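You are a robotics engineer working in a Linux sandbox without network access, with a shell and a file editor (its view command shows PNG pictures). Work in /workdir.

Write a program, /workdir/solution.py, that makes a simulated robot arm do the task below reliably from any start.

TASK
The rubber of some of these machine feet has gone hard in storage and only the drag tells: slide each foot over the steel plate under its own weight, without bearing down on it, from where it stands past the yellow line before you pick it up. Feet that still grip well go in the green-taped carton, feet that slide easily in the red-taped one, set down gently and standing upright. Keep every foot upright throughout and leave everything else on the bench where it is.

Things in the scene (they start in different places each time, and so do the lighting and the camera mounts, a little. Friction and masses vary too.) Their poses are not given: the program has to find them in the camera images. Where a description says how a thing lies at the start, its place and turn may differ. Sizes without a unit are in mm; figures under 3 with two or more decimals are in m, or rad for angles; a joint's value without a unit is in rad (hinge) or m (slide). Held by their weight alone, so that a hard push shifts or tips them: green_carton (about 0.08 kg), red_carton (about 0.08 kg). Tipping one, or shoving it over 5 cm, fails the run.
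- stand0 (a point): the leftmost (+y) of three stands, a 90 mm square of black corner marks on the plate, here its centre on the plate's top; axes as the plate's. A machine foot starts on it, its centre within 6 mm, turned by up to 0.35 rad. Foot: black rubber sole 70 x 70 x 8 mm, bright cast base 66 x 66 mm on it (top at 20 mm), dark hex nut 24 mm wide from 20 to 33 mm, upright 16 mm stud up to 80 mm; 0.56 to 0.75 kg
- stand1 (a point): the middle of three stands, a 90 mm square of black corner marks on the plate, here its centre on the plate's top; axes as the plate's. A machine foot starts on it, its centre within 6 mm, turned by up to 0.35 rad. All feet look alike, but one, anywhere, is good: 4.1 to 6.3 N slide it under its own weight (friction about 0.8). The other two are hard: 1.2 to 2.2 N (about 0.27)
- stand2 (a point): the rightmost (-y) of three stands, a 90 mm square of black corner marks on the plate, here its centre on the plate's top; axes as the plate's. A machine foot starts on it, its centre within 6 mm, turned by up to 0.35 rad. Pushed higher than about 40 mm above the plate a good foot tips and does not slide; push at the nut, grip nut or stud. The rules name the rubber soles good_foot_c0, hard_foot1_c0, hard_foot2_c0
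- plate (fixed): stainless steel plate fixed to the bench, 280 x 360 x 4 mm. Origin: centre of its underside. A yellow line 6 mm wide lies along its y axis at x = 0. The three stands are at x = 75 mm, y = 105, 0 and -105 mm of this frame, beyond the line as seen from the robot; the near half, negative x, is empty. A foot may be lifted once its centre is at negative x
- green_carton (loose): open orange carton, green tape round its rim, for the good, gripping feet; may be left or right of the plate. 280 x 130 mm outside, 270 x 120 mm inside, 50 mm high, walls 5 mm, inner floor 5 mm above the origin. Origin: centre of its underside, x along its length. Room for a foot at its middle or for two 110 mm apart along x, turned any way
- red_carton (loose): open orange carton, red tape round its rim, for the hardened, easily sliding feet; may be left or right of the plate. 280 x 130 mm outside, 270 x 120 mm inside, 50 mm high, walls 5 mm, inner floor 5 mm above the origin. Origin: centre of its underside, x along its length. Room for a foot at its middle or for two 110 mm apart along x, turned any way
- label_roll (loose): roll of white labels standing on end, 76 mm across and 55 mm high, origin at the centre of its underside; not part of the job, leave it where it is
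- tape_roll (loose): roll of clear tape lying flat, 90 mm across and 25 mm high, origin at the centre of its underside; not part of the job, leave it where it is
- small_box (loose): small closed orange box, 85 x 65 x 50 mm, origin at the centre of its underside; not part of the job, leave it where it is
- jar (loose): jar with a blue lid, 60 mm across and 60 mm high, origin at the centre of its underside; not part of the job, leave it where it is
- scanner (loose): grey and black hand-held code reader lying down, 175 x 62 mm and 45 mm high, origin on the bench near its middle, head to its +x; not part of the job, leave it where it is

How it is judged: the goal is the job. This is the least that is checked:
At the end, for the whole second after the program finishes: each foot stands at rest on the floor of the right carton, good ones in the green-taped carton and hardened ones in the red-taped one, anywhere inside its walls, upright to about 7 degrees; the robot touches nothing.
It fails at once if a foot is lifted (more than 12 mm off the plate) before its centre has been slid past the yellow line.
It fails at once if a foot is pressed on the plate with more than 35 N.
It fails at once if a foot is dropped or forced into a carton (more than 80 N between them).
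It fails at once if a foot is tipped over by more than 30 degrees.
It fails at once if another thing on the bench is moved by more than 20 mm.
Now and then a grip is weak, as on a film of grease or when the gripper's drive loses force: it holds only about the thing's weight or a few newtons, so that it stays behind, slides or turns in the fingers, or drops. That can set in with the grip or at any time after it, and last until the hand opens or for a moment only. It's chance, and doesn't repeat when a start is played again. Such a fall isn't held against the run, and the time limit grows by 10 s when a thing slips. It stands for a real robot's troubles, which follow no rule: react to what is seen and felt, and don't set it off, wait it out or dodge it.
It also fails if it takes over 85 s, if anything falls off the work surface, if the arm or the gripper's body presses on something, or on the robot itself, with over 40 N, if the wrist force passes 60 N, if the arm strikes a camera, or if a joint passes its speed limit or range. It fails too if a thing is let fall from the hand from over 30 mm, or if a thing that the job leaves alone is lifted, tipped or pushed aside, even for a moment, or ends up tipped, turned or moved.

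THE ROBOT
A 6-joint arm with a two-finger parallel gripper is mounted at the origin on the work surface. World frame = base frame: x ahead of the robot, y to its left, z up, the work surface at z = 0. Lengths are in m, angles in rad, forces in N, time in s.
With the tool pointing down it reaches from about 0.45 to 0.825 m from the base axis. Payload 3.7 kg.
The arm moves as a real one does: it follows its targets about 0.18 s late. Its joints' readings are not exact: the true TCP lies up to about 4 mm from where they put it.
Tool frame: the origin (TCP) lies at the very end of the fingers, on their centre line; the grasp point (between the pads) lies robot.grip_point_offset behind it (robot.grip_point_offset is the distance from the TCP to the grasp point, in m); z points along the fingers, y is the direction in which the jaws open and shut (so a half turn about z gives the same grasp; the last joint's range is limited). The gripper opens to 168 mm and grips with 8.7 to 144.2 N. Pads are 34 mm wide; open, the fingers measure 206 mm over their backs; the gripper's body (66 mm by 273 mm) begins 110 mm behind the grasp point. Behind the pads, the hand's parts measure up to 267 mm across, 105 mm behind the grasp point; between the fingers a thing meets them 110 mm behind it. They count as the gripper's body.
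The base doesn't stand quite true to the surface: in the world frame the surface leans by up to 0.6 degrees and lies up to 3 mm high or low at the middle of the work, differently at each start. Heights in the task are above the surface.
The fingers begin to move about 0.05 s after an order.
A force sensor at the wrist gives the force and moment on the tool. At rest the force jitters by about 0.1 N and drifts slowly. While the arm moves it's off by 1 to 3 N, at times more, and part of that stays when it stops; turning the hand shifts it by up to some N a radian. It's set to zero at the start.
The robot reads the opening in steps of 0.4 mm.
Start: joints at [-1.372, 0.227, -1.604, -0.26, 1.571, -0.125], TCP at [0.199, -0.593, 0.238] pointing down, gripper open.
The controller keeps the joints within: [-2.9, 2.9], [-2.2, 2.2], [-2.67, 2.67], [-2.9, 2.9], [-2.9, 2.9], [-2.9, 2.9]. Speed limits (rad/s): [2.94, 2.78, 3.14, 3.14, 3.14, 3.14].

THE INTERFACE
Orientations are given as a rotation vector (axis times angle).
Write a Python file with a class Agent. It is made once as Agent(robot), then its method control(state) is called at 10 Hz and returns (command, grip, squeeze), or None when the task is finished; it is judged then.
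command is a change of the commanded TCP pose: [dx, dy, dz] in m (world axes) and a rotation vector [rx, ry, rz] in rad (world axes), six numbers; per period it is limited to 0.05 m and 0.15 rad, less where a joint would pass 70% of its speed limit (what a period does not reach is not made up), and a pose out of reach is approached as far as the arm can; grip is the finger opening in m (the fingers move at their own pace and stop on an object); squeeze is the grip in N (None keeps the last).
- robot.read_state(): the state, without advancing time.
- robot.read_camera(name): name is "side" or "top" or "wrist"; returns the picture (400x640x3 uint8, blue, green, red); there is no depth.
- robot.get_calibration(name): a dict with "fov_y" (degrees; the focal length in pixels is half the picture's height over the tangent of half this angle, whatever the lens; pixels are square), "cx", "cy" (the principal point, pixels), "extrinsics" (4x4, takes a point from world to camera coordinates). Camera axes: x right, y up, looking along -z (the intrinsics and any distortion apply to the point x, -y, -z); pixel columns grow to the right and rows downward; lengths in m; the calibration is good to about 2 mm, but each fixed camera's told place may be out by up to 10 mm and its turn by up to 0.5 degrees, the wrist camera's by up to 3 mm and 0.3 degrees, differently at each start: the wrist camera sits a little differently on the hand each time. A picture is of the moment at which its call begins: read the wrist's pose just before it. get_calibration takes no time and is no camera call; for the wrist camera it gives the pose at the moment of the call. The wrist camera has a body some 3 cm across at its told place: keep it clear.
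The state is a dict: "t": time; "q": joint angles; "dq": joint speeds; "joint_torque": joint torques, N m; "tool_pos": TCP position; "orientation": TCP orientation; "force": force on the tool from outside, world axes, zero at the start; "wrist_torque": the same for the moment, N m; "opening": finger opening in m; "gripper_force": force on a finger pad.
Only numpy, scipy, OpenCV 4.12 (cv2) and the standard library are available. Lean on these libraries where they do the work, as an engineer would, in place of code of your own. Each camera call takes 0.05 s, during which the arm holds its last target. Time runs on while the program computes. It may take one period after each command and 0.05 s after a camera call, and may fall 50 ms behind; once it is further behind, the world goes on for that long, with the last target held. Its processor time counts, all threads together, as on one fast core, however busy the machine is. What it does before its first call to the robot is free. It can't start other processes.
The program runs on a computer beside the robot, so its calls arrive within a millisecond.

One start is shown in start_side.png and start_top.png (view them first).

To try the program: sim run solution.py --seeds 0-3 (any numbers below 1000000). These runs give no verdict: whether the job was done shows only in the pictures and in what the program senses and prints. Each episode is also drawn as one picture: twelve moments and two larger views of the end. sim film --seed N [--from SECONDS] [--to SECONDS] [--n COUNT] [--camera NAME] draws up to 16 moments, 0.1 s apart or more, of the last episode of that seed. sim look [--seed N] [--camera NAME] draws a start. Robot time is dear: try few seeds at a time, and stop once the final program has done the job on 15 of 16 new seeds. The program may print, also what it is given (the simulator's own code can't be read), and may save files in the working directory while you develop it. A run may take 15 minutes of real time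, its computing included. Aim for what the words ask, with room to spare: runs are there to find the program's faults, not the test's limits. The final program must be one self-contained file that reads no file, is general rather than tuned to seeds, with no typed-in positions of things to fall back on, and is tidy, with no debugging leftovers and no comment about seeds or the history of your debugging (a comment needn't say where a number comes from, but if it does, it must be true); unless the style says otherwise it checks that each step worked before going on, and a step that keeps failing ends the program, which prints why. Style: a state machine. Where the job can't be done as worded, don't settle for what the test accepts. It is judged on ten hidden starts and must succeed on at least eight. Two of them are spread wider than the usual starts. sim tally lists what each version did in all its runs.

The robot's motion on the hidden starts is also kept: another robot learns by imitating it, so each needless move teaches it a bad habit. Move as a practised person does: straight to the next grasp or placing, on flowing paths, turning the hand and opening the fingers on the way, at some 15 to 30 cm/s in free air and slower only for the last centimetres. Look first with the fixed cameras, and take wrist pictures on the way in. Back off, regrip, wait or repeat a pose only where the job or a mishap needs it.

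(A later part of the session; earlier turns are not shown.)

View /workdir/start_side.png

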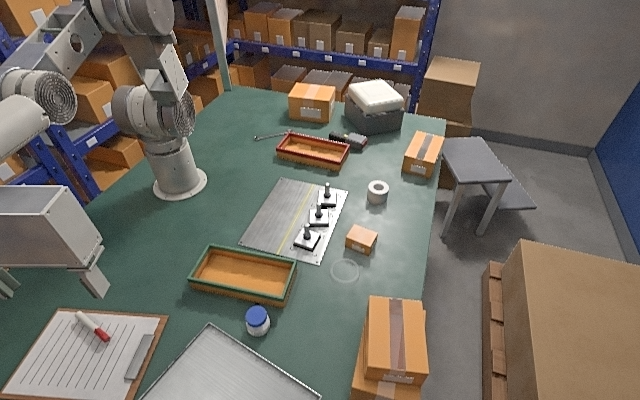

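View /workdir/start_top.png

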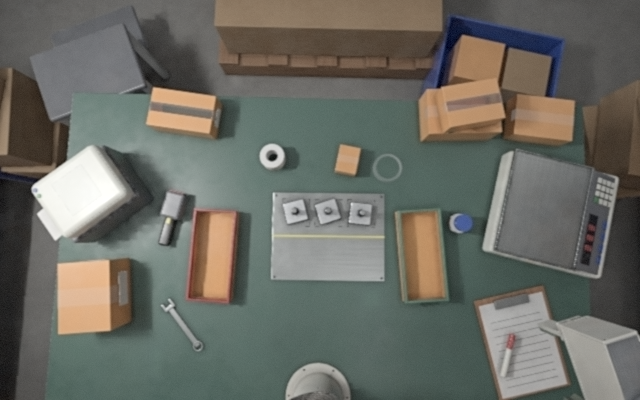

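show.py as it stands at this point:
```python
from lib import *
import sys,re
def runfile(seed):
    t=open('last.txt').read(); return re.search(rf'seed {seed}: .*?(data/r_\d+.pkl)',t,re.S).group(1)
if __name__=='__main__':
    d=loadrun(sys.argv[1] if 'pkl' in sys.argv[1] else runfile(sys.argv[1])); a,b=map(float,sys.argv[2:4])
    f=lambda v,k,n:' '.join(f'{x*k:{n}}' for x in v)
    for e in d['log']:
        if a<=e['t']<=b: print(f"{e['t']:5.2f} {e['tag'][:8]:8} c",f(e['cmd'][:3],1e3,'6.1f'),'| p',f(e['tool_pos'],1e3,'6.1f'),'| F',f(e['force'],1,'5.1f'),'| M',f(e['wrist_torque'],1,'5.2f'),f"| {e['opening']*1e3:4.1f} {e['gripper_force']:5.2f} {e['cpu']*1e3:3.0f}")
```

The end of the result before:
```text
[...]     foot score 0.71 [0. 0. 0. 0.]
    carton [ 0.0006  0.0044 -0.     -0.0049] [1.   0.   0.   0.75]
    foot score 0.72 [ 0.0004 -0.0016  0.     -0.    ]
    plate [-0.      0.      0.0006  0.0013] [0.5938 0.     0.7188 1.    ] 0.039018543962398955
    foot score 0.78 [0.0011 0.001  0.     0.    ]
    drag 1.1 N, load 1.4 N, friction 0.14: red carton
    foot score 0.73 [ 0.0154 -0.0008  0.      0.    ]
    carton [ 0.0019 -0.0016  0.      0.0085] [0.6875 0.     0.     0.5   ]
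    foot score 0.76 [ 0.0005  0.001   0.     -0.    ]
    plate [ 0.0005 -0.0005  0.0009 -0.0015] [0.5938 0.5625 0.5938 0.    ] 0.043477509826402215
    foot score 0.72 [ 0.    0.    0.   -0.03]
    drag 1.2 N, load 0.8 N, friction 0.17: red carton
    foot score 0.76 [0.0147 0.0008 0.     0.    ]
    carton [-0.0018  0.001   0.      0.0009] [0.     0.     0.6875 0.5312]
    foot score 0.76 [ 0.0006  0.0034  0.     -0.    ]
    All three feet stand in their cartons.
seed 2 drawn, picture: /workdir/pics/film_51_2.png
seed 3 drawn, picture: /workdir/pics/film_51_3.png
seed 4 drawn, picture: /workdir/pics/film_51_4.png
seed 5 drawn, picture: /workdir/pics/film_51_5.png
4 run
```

```bash
cd /workdir; cat > ana.py <<'E'
from show import *
import itertools
t=open('last.txt').read(); A=[]
for seed,f in re.findall(r'seed (\d+): .*?(data/r_\d+.pkl)',t,re.S):
    L=loadrun(f)['log']; gs=[(k,list(g)) for k,g in itertools.groupby(L,lambda e:e['tag'])]
    for i,(k,g) in enumerate(gs):
        if k!='SLIDE': continue
        base=gs[i-1][1][-4:]+g[:4]; s=[e for e in g[10:-3]]
        m=lambda es,key: np.mean([e[key] for e in es],0)
        F=m(s,'force')-m(base,'force'); M=m(s,'wrist_torque')-m(base,'wrist_torque'); gf=m(s,'gripper_force')
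        c=[x for k2,x in gs[i:] if k2=='CARRY' and len(x)>10][0][6:]
        W=g[0]['no_load']-m(c,'force')[2]; ld=m(s,'force')[2]-g[0]['no_load']
        print(seed,f'Fx {F[0]:.2f} My {M[1]:.3f} 2gf {2*gf:.2f} W {W:.2f} load {ld:.2f} mu {2*gf/(W+ld):.2f}', ' '.join(f"{e['force'][2]-e['no_load']:.1f}" for e in g[6:]))
        A.append((F[0],-M[1],gf))
A=np.array(A); print('lever',np.polyfit(A[:,0],A[:,1],1), 'gf',np.polyfit(A[:,0],A[:,2],1))
E
python3 ana.py; python3 show.py 5 5.5 14
```

View /workdir/pics/film_51_5.png

```text
2 Fx 0.47 My -0.303 2gf 1.06 W 5.05 load 1.02 mu 0.17 0.4 0.2 0.5 0.8 1.1 0.3 1.1 1.0 0.9 1.5 1.3 1.1 0.9 0.5 -0.7
2 Fx 3.61 My -1.171 2gf 4.08 W 6.39 load 2.11 mu 0.48 -2.5 -2.4 -2.0 -0.1 -0.0 0.8 1.5 1.6 3.4 3.6 3.4 2.6 2.9 2.8 1.8
2 Fx 0.56 My -0.269 2gf 0.95 W 7.37 load -0.13 mu 0.13 -0.9 -1.4 -0.3 -0.1 -0.7 0.1 -0.0 -0.4 0.2 0.3 -0.7 0.1 0.6 0.2 -0.1
3 Fx 1.31 My -0.364 2gf 1.29 W 7.00 load 0.79 mu 0.17 0.5 -0.9 -0.1 -0.0 0.8 0.8 0.5 0.7 0.7 1.0 1.1 -0.0 -0.2 -1.6
3 Fx 3.04 My -0.870 2gf 3.11 W 5.93 load 0.60 mu 0.48 -1.5 -2.5 -1.8 -0.8 -0.4 0.5 0.7 1.1 0.7 0.5 1.4 0.2 -1.4 -0.8 -1.0
3 Fx 0.97 My -0.277 2gf 1.03 W 6.84 load 0.19 mu 0.15 -0.8 -0.9 -1.8 0.0 0.7 0.8 1.0 1.0 0.6 -0.7 -1.0 -1.0 -0.4 -0.9 -0.3
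4 Fx 0.59 My -0.270 2gf 0.95 W 5.82 load 0.67 mu 0.15 -0.9 -1.5 -0.0 0.6 0.3 0.6 1.7 1.1 0.5 -0.1 0.3 0.9 0.7 -0.3 -0.1
4 Fx 1.55 My -0.429 2gf 1.43 W 7.28 load 1.14 mu 0.17 -1.4 -1.3 -0.7 0.8 1.6 0.4 1.1 0.7 1.6 2.1 1.9 0.3 0.5 0.4 0.1 -0.2
4 Fx 4.95 My -1.431 2gf 4.92 W 6.62 load 2.77 mu 0.52 -1.1 -1.7 -1.6 -0.3 1.4 2.1 3.1 3.3 2.9 2.6 3.4 3.4 2.7 2.2 2.3
5 Fx 4.78 My -1.362 2gf 4.68 W 6.78 load 1.62 mu 0.56 -2.6 -2.8 -2.7 -1.1 -0.5 0.8 1.8 2.9 2.8 1.6 2.0 1.7 2.2 2.9
5 Fx 1.21 My -0.332 2gf 1.13 W 6.24 load 1.43 mu 0.15 0.2 0.0 0.2 0.8 2.5 1.9 1.6 1.4 1.0 0.4 1.2 2.4 1.4 0.6
5 Fx 1.04 My -0.374 2gf 1.26 W 6.25 load 1.01 mu 0.17 -1.5 -0.9 -0.8 0.6 1.9 1.8 0.8 1.2 -0.1 0.6 0.7 1.2 0.8 1.1 -0.4
lever [0.2743 0.0704] gf [0.4722 0.1315]
 5.53 SLIDE    c  586.4 -111.9   23.5 | p  600.2 -113.2   24.6 | F   6.1  -0.5   2.7 | M -0.10 -1.51 -0.03 | 54.2  2.50   0
 5.63 SLIDE    c  583.4 -111.8   23.6 | p  594.8 -112.9   24.6 | F   5.0  -0.9   3.2 | M -0.12 -1.48 -0.03 | 54.2  2.51   0
 5.73 SLIDE    c  581.7 -111.7   23.7 | p  589.9 -112.7   24.6 | F   5.8   0.1   3.9 | M -0.07 -1.47 -0.03 | 54.2  2.46   0
 5.83 GRIP     c  581.2 -111.7   23.7 | p  586.1 -112.5   24.7 | F   4.9  -0.8   3.9 | M -0.09 -1.39 -0.01 | 54.2  2.40   0
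 5.93 GRIP     c  581.2 -111.7   23.7 | p  583.5 -112.3   24.7 | F   5.0  -0.2   3.5 | M -0.05 -1.37 -0.00 | 50.5  2.26  67
 6.08 GRIP     c  581.2 -111.7   23.7 | p  582.0 -112.2   24.7 | F   6.2  -0.2   4.2 | M -0.07 -1.48 -0.01 | 29.5  2.41   0
 6.18 GRIP     c  581.2 -111.7   23.7 | p  581.7 -112.2   24.7 | F   6.0  -0.5   4.4 | M -0.08 -1.53 -0.02 | 23.2 20.00   0
 6.28 CARRY    c  581.2 -111.7   25.4 | p  581.7 -112.2   24.7 | F   6.4  -0.5   4.5 | M -0.14 -1.66 -0.02 | 23.2 20.00   0
 6.38 CARRY    c  581.0 -112.1   30.6 | p  581.6 -112.2   24.8 | F   5.3  -0.6   1.9 | M -0.13 -1.32 -0.03 | 23.2 19.99   0
 6.48 CARRY    c  579.6 -115.0   38.9 | p  580.7 -112.0   24.8 | F   3.2  -0.8  -3.4 | M -0.11 -0.66 -0.04 | 23.2 19.99   0
 6.58 CARRY    c  576.4 -121.8   50.0 | p  578.7 -111.7   26.4 | F   0.4   0.1  -7.9 | M  0.07  0.05 -0.04 | 23.2 19.98   0
 6.68 CARRY    c  571.2 -132.6   62.2 | p  577.9 -113.3   32.8 | F   0.5   1.5  -5.4 | M  0.13  0.01 -0.03 | 23.2 19.98   1
 6.78 RESCUE   c  571.2 -132.6   47.9 | p  576.4 -118.1   42.9 | F  -1.1   1.1  -9.2 | M  0.31  0.20 -0.02 | 15.3 19.99   0
 6.88 RESCUE   c  571.2 -132.6   47.9 | p  575.3 -126.8   55.5 | F   0.2   0.6  -4.6 | M -0.04  0.21 -0.01 | 15.3 19.99   0
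 6.98 RESCUE   c  571.2 -132.6   47.9 | p  575.6 -133.6   59.1 | F   1.3  -2.0  -2.5 | M -0.31 -0.15 -0.01 | 15.3 19.99   0
 7.08 RESCUE   c  571.2 -132.6   47.9 | p  571.5 -133.5   51.1 | F  -0.9  -0.9  -7.8 | M -0.03  0.12 -0.01 | 15.3 19.99   0
 7.18 RESCUE   c  571.2 -132.6   47.7 | p  569.5 -132.8   46.6 | F  -0.7   0.1  -7.6 | M  0.03  0.09 -0.03 | 15.3 19.99   0
 7.28 RESCUE   c  571.2 -132.6   47.2 | p  570.1 -133.0   47.0 | F   0.4  -0.7  -5.9 | M -0.03 -0.02 -0.01 | 15.3 19.99   0
 7.38 RESCUE   c  571.2 -132.6   46.3 | p  570.5 -133.2   47.6 | F   0.6  -0.5  -6.0 | M  0.00  0.00 -0.02 | 15.3 19.99   0
 7.48 RESCUE   c  571.2 -132.6   45.1 | p  571.0 -133.2   48.0 | F   0.6  -0.0  -6.0 | M  0.02  0.01 -0.00 | 15.3 19.99   0
 7.58 RESCUE   c  571.2 -132.6   43.7 | p  571.6 -133.3   48.4 | F   0.5  -0.4  -5.8 | M  0.01  0.01 -0.02 | 15.3 19.99   0
 7.68 RESCUE   c  571.2 -132.6   42.3 | p  572.0 -133.4   47.8 | F   0.2  -0.2  -5.8 | M -0.01 -0.01 -0.01 | 15.3 19.99   0
 7.78 RESCUE   c  571.2 -132.6   40.9 | p  571.7 -133.2   46.1 | F   0.5  -0.2  -5.9 | M  0.02  0.01  0.00 | 15.3 19.99   0
 7.88 RESCUE   c  571.2 -132.6   39.5 | p  571.3 -133.1   44.2 | F   0.9  -0.3  -6.0 | M  0.02  0.01 -0.01 | 15.3 19.99   0
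 7.98 RESCUE   c  571.2 -132.6   38.1 | p  571.3 -133.1   42.7 | F   0.5   0.1  -6.1 | M  0.03 -0.00 -0.01 | 15.3 19.99   0
 8.08 RESCUE   c  571.2 -132.6   36.7 | p  571.3 -133.1   41.3 | F   0.8  -0.2  -5.6 | M  0.03 -0.03 -0.01 | 15.3 19.99   0
 8.18 RELEASE  c  571.2 -132.6   40.4 | p  571.9 -132.9   40.4 | F  -1.2   3.4   3.8 | M  0.94  0.66 -0.07 | 15.3 20.06   0
 8.28 RELEASE  c  571.2 -132.6   40.4 | p  572.3 -132.9   39.8 | F   0.8   0.1   0.5 | M  0.02 -0.06 -0.01 | 19.1  0.00   0
 8.38 RELEASE  c  571.2 -132.6   40.4 | p  571.8 -132.8   39.7 | F   0.7  -0.2  -0.6 | M -0.02 -0.01 -0.03 | 32.5  0.00   0
 8.48 DESCEND  c  571.2 -132.6   39.3 | p  571.5 -132.8   40.6 | F   0.7   0.0   0.1 | M  0.01 -0.03 -0.01 | 47.5  0.00  67
 8.63 DESCEND  c  571.2 -132.7   36.3 | p  571.5 -132.9   41.3 | F   1.0  -0.0   0.1 | M  0.00 -0.04 -0.02 | 53.9  0.00   0
 8.73 DESCEND  c  571.2 -132.7   32.3 | p  571.5 -132.9   41.2 | F   0.8   0.0  -0.0 | M  0.02  0.01 -0.01 | 53.9  0.00   0
 8.83 DESCEND  c  571.2 -132.8   28.0 | p  572.1 -133.2   40.0 | F   1.1  -0.1   1.3 | M -0.01 -0.05 -0.02 | 53.9  0.00   0
 8.93 DESCEND  c  571.2 -132.8   24.9 | p  571.9 -133.1   36.3 | F   0.7  -0.1   1.1 | M -0.01 -0.01 -0.01 | 53.9  0.00   0
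 9.03 DESCEND  c  571.2 -132.8   23.6 | p  571.3 -132.9   31.6 | F   0.3  -0.0  -0.1 | M  0.02 -0.01 -0.01 | 53.9  0.00   0
 9.13 DESCEND  c  571.2 -132.8   23.3 | p  570.9 -132.9   27.5 | F   0.6   0.7   0.2 | M  0.03 -0.02 -0.01 | 53.9  0.00   0
 9.23 GRIP     c  571.2 -132.8   23.3 | p  570.8 -133.0   25.1 | F   0.4  -0.3  -0.2 | M -0.00 -0.04 -0.02 | 53.9  0.00   0
 9.33 GRIP     c  571.2 -132.8   23.3 | p  571.1 -133.2   24.4 | F   0.8  -0.2   0.5 | M  0.00 -0.05 -0.03 | 50.5  0.00  67
 9.48 GRIP     c  571.2 -132.8   23.3 | p  571.5 -133.4   24.6 | F   0.4  -0.4   0.4 | M -0.01 -0.04 -0.03 | 29.5  0.00   0
 9.58 GRIP     c  571.2 -132.8   23.3 | p  571.5 -133.4   24.7 | F   0.2   0.2   1.8 | M  0.14  0.03 -0.02 | 23.2 20.01   0
 9.68 CARRY    c  571.2 -132.8   25.1 | p  571.5 -133.4   24.6 | F  -1.0   0.6   4.5 | M  0.29  0.45 -0.01 | 23.2 20.01   0
 9.78 CARRY    c  571.0 -133.3   30.2 | p  571.5 -133.4   24.6 | F  -1.3   0.8   5.2 | M  0.33  0.53 -0.02 | 23.2 20.01   0
 9.88 CARRY    c  569.6 -136.1   38.5 | p  571.1 -133.3   24.7 | F   2.7  -0.8  -1.9 | M -0.18 -0.66 -0.02 | 23.2 20.00   0
 9.98 CARRY    c  566.4 -142.9   49.7 | p  569.2 -133.0   26.1 | F   0.6   0.4  -7.6 | M  0.07  0.00 -0.02 | 23.2 19.99   0
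10.08 CARRY    c  561.2 -153.7   61.9 | p  568.2 -134.5   32.4 | F   0.6   0.2  -6.8 | M  0.14 -0.08 -0.02 | 23.2 19.99   0
10.18 CARRY    c  554.2 -168.3   72.5 | p  566.7 -139.3   42.7 | F   1.6   1.9  -5.9 | M  0.21 -0.09 -0.01 | 23.2 19.99   0
10.28 CARRY    c  546.1 -185.2   80.2 | p  563.9 -148.1   55.2 | F   0.4  -0.3  -7.1 | M  0.17 -0.10 -0.04 | 23.2 19.99   0
10.38 CARRY    c  537.7 -202.8   85.0 | p  559.2 -160.6   67.5 | F   0.2   0.7  -6.1 | M  0.16 -0.05 -0.02 | 23.2 19.99   0
10.48 CARRY    c  528.8 -221.2   87.0 | p  553.1 -176.1   77.8 | F   1.0   0.7  -5.1 | M  0.11 -0.06 -0.00 | 23.2 19.99   0
10.58 CARRY    c  519.8 -240.1   87.3 | p  545.1 -193.1   84.8 | F   1.0   0.0  -4.7 | M  0.07 -0.01 -0.02 | 23.2 19.99   0
10.68 CARRY    c  510.7 -259.0   87.3 | p  536.5 -211.0   88.7 | F  -0.7   1.1  -6.2 | M  0.06  0.01 -0.02 | 23.2 19.99   0
10.78 CARRY    c  501.7 -278.0   87.3 | p  527.4 -229.4   90.2 | F   2.0   0.7  -5.9 | M  0.05  0.00 -0.01 | 23.2 19.99   0
10.88 CARRY    c  492.6 -296.9   87.3 | p  518.1 -248.2   90.4 | F  -0.1  -0.5  -5.8 | M  0.03  0.01 -0.02 | 23.2 19.99   0
10.98 CARRY    c  483.5 -315.8   87.3 | p  508.5 -266.7   90.2 | F  -0.1   0.7  -4.8 | M  0.05  0.04  0.00 | 23.2 19.99   1
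11.08 CARRY    c  474.4 -334.8   87.3 | p  499.1 -285.4   90.3 | F   1.3   1.2  -5.3 | M  0.04  0.03 -0.01 | 23.2 19.99   0
11.18 CARRY    c  466.1 -352.2   87.3 | p  490.0 -304.4   90.4 | F   1.1   0.4  -7.0 | M  0.01 -0.00 -0.02 | 23.2 19.99   0
11.28 SET_DOWN c  459.7 -365.1   85.7 | p  480.9 -323.3   90.4 | F  -0.8   1.3  -7.4 | M -0.00  0.01 -0.01 | 23.2 19.99  13
11.43 SET_DOWN c  455.7 -372.8   80.7 | p  469.0 -347.4   90.1 | F  -1.1  -1.2  -4.8 | M -0.14  0.08 -0.02 | 23.2 19.99   0
11.53 SET_DOWN c  453.9 -375.7   72.3 | p  463.4 -358.5   89.3 | F   0.2  -0.6  -5.0 | M -0.00  0.04 -0.01 | 23.2 19.99   0
11.63 SET_DOWN c  453.6 -375.4   60.9 | p  458.8 -368.1   86.4 | F   0.3  -0.8  -3.7 | M -0.14  0.08 -0.00 | 23.2 19.99   0
11.73 SET_DOWN c  453.7 -374.9   49.5 | p  456.1 -374.2   79.9 | F  -0.6  -1.5  -5.1 | M -0.15  0.09 -0.01 | 23.2 19.99   0
11.83 SET_DOWN c  453.7 -374.9   40.7 | p  455.0 -376.2   69.9 | F   0.2  -1.5  -4.4 | M -0.10 -0.01 -0.02 | 23.2 19.99   0
11.93 SET_DOWN c  453.7 -374.9   34.8 | p  454.2 -375.4   57.8 | F   0.8  -0.6  -6.2 | M  0.03  0.00 -0.02 | 23.2 19.99   0
12.03 SET_DOWN c  453.7 -374.9   31.4 | p  453.7 -374.9   47.3 | F   0.3  -0.6  -6.0 | M  0.00 -0.01 -0.02 | 23.2 19.99   0
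12.13 SET_DOWN c  453.7 -374.9   29.4 | p  453.6 -374.7   39.6 | F   1.4   0.2  -6.1 | M  0.02 -0.04 -0.02 | 23.2 19.99   0
12.23 SET_DOWN c  453.7 -374.9   27.8 | p  453.8 -374.8   34.8 | F   0.7   0.1  -5.7 | M  0.04 -0.03 -0.01 | 23.2 19.99   0
12.33 SET_DOWN c  453.7 -374.9   26.4 | p  454.0 -375.2   32.3 | F  -0.5   0.1  -5.7 | M  0.02  0.01  0.00 | 23.2 19.99   0
12.43 SET_DOWN c  453.7 -374.9   25.0 | p  454.1 -375.5   30.7 | F   0.4  -0.3  -6.0 | M -0.00 -0.01 -0.02 | 23.2 19.99   0
12.53 SET_DOWN c  453.7 -374.9   23.6 | p  454.1 -375.6   29.1 | F   0.3  -0.5  -5.8 | M  0.02  0.00 -0.01 | 23.2 19.99   0
12.63 SET_DOWN c  453.7 -374.9   22.2 | p  454.0 -375.6   27.4 | F   0.3  -0.6  -5.5 | M  0.02 -0.00 -0.01 | 23.2 19.99   0
12.73 SET_DOWN c  453.7 -374.9   20.8 | p  453.9 -375.5   25.8 | F   0.2   0.1  -6.0 | M  0.02  0.01 -0.01 | 23.2 19.99   0
12.83 SET_DOWN c  453.7 -374.9   19.4 | p  453.9 -375.4   24.2 | F   0.4  -0.0  -5.7 | M  0.03 -0.00 -0.02 | 23.2 19.99   0
12.93 RELEASE  c  453.7 -374.9   23.5 | p  454.4 -376.0   23.5 | F  -1.9   2.2  10.4 | M  0.73  0.65 -0.02 | 23.2 20.00   0
13.03 RELEASE  c  453.7 -374.9   23.5 | p  454.6 -376.3   22.9 | F   0.3  -0.2  -0.9 | M -0.00 -0.02 -0.02 | 26.6  0.00   1
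13.13 RELEASE  c  453.7 -374.9   26.1 | p  454.0 -375.6   22.5 | F   0.1  -0.1  -1.0 | M -0.02  0.02 -0.02 | 40.0  0.00   0
13.23 RELEASE  c  453.7 -374.9   34.0 | p  453.8 -375.4   23.6 | F   0.1  -0.3  -0.5 | M -0.02 -0.02 -0.02 | 51.6  0.00   0
13.33 RELEASE  c  453.7 -374.9   47.1 | p  453.4 -374.9   25.3 | F   0.8   0.0  -0.8 | M -0.03 -0.04 -0.03 | 53.9  0.00   0
13.43 RELEASE  c  453.7 -374.9   65.5 | p  452.7 -374.2   29.5 | F   0.4  -0.2  -1.3 | M -0.01  0.01 -0.01 | 53.9  0.00   0
13.53 RELEASE  c  453.7 -374.9   86.0 | p  452.9 -374.4   39.6 | F  -0.1  -0.4  -1.0 | M  0.01  0.00 -0.01 | 53.9  0.00   1
13.63 APPROACH c  455.5 -372.0  103.4 | p  453.3 -374.8   54.8 | F  -0.2   0.2  -1.8 | M -0.02 -0.02 -0.02 | 53.9  0.00  67
13.78 APPROACH c  460.7 -363.3  115.7 | p  454.7 -376.4   81.9 | F   0.7  -1.0   2.2 | M -0.05 -0.06 -0.02 | 53.9  0.00   0
13.88 APPROACH c  469.5 -348.9  122.9 | p  454.8 -374.8   95.2 | F  -0.5  -1.2   0.3 | M -0.12  0.08 -0.03 | 53.9  0.00   0
13.98 APPROACH c  481.8 -328.8  125.6 | p  457.9 -369.6  108.5 | F   0.2  -1.6   0.3 | M -0.15  0.07 -0.03 | 53.9  0.00   0
```

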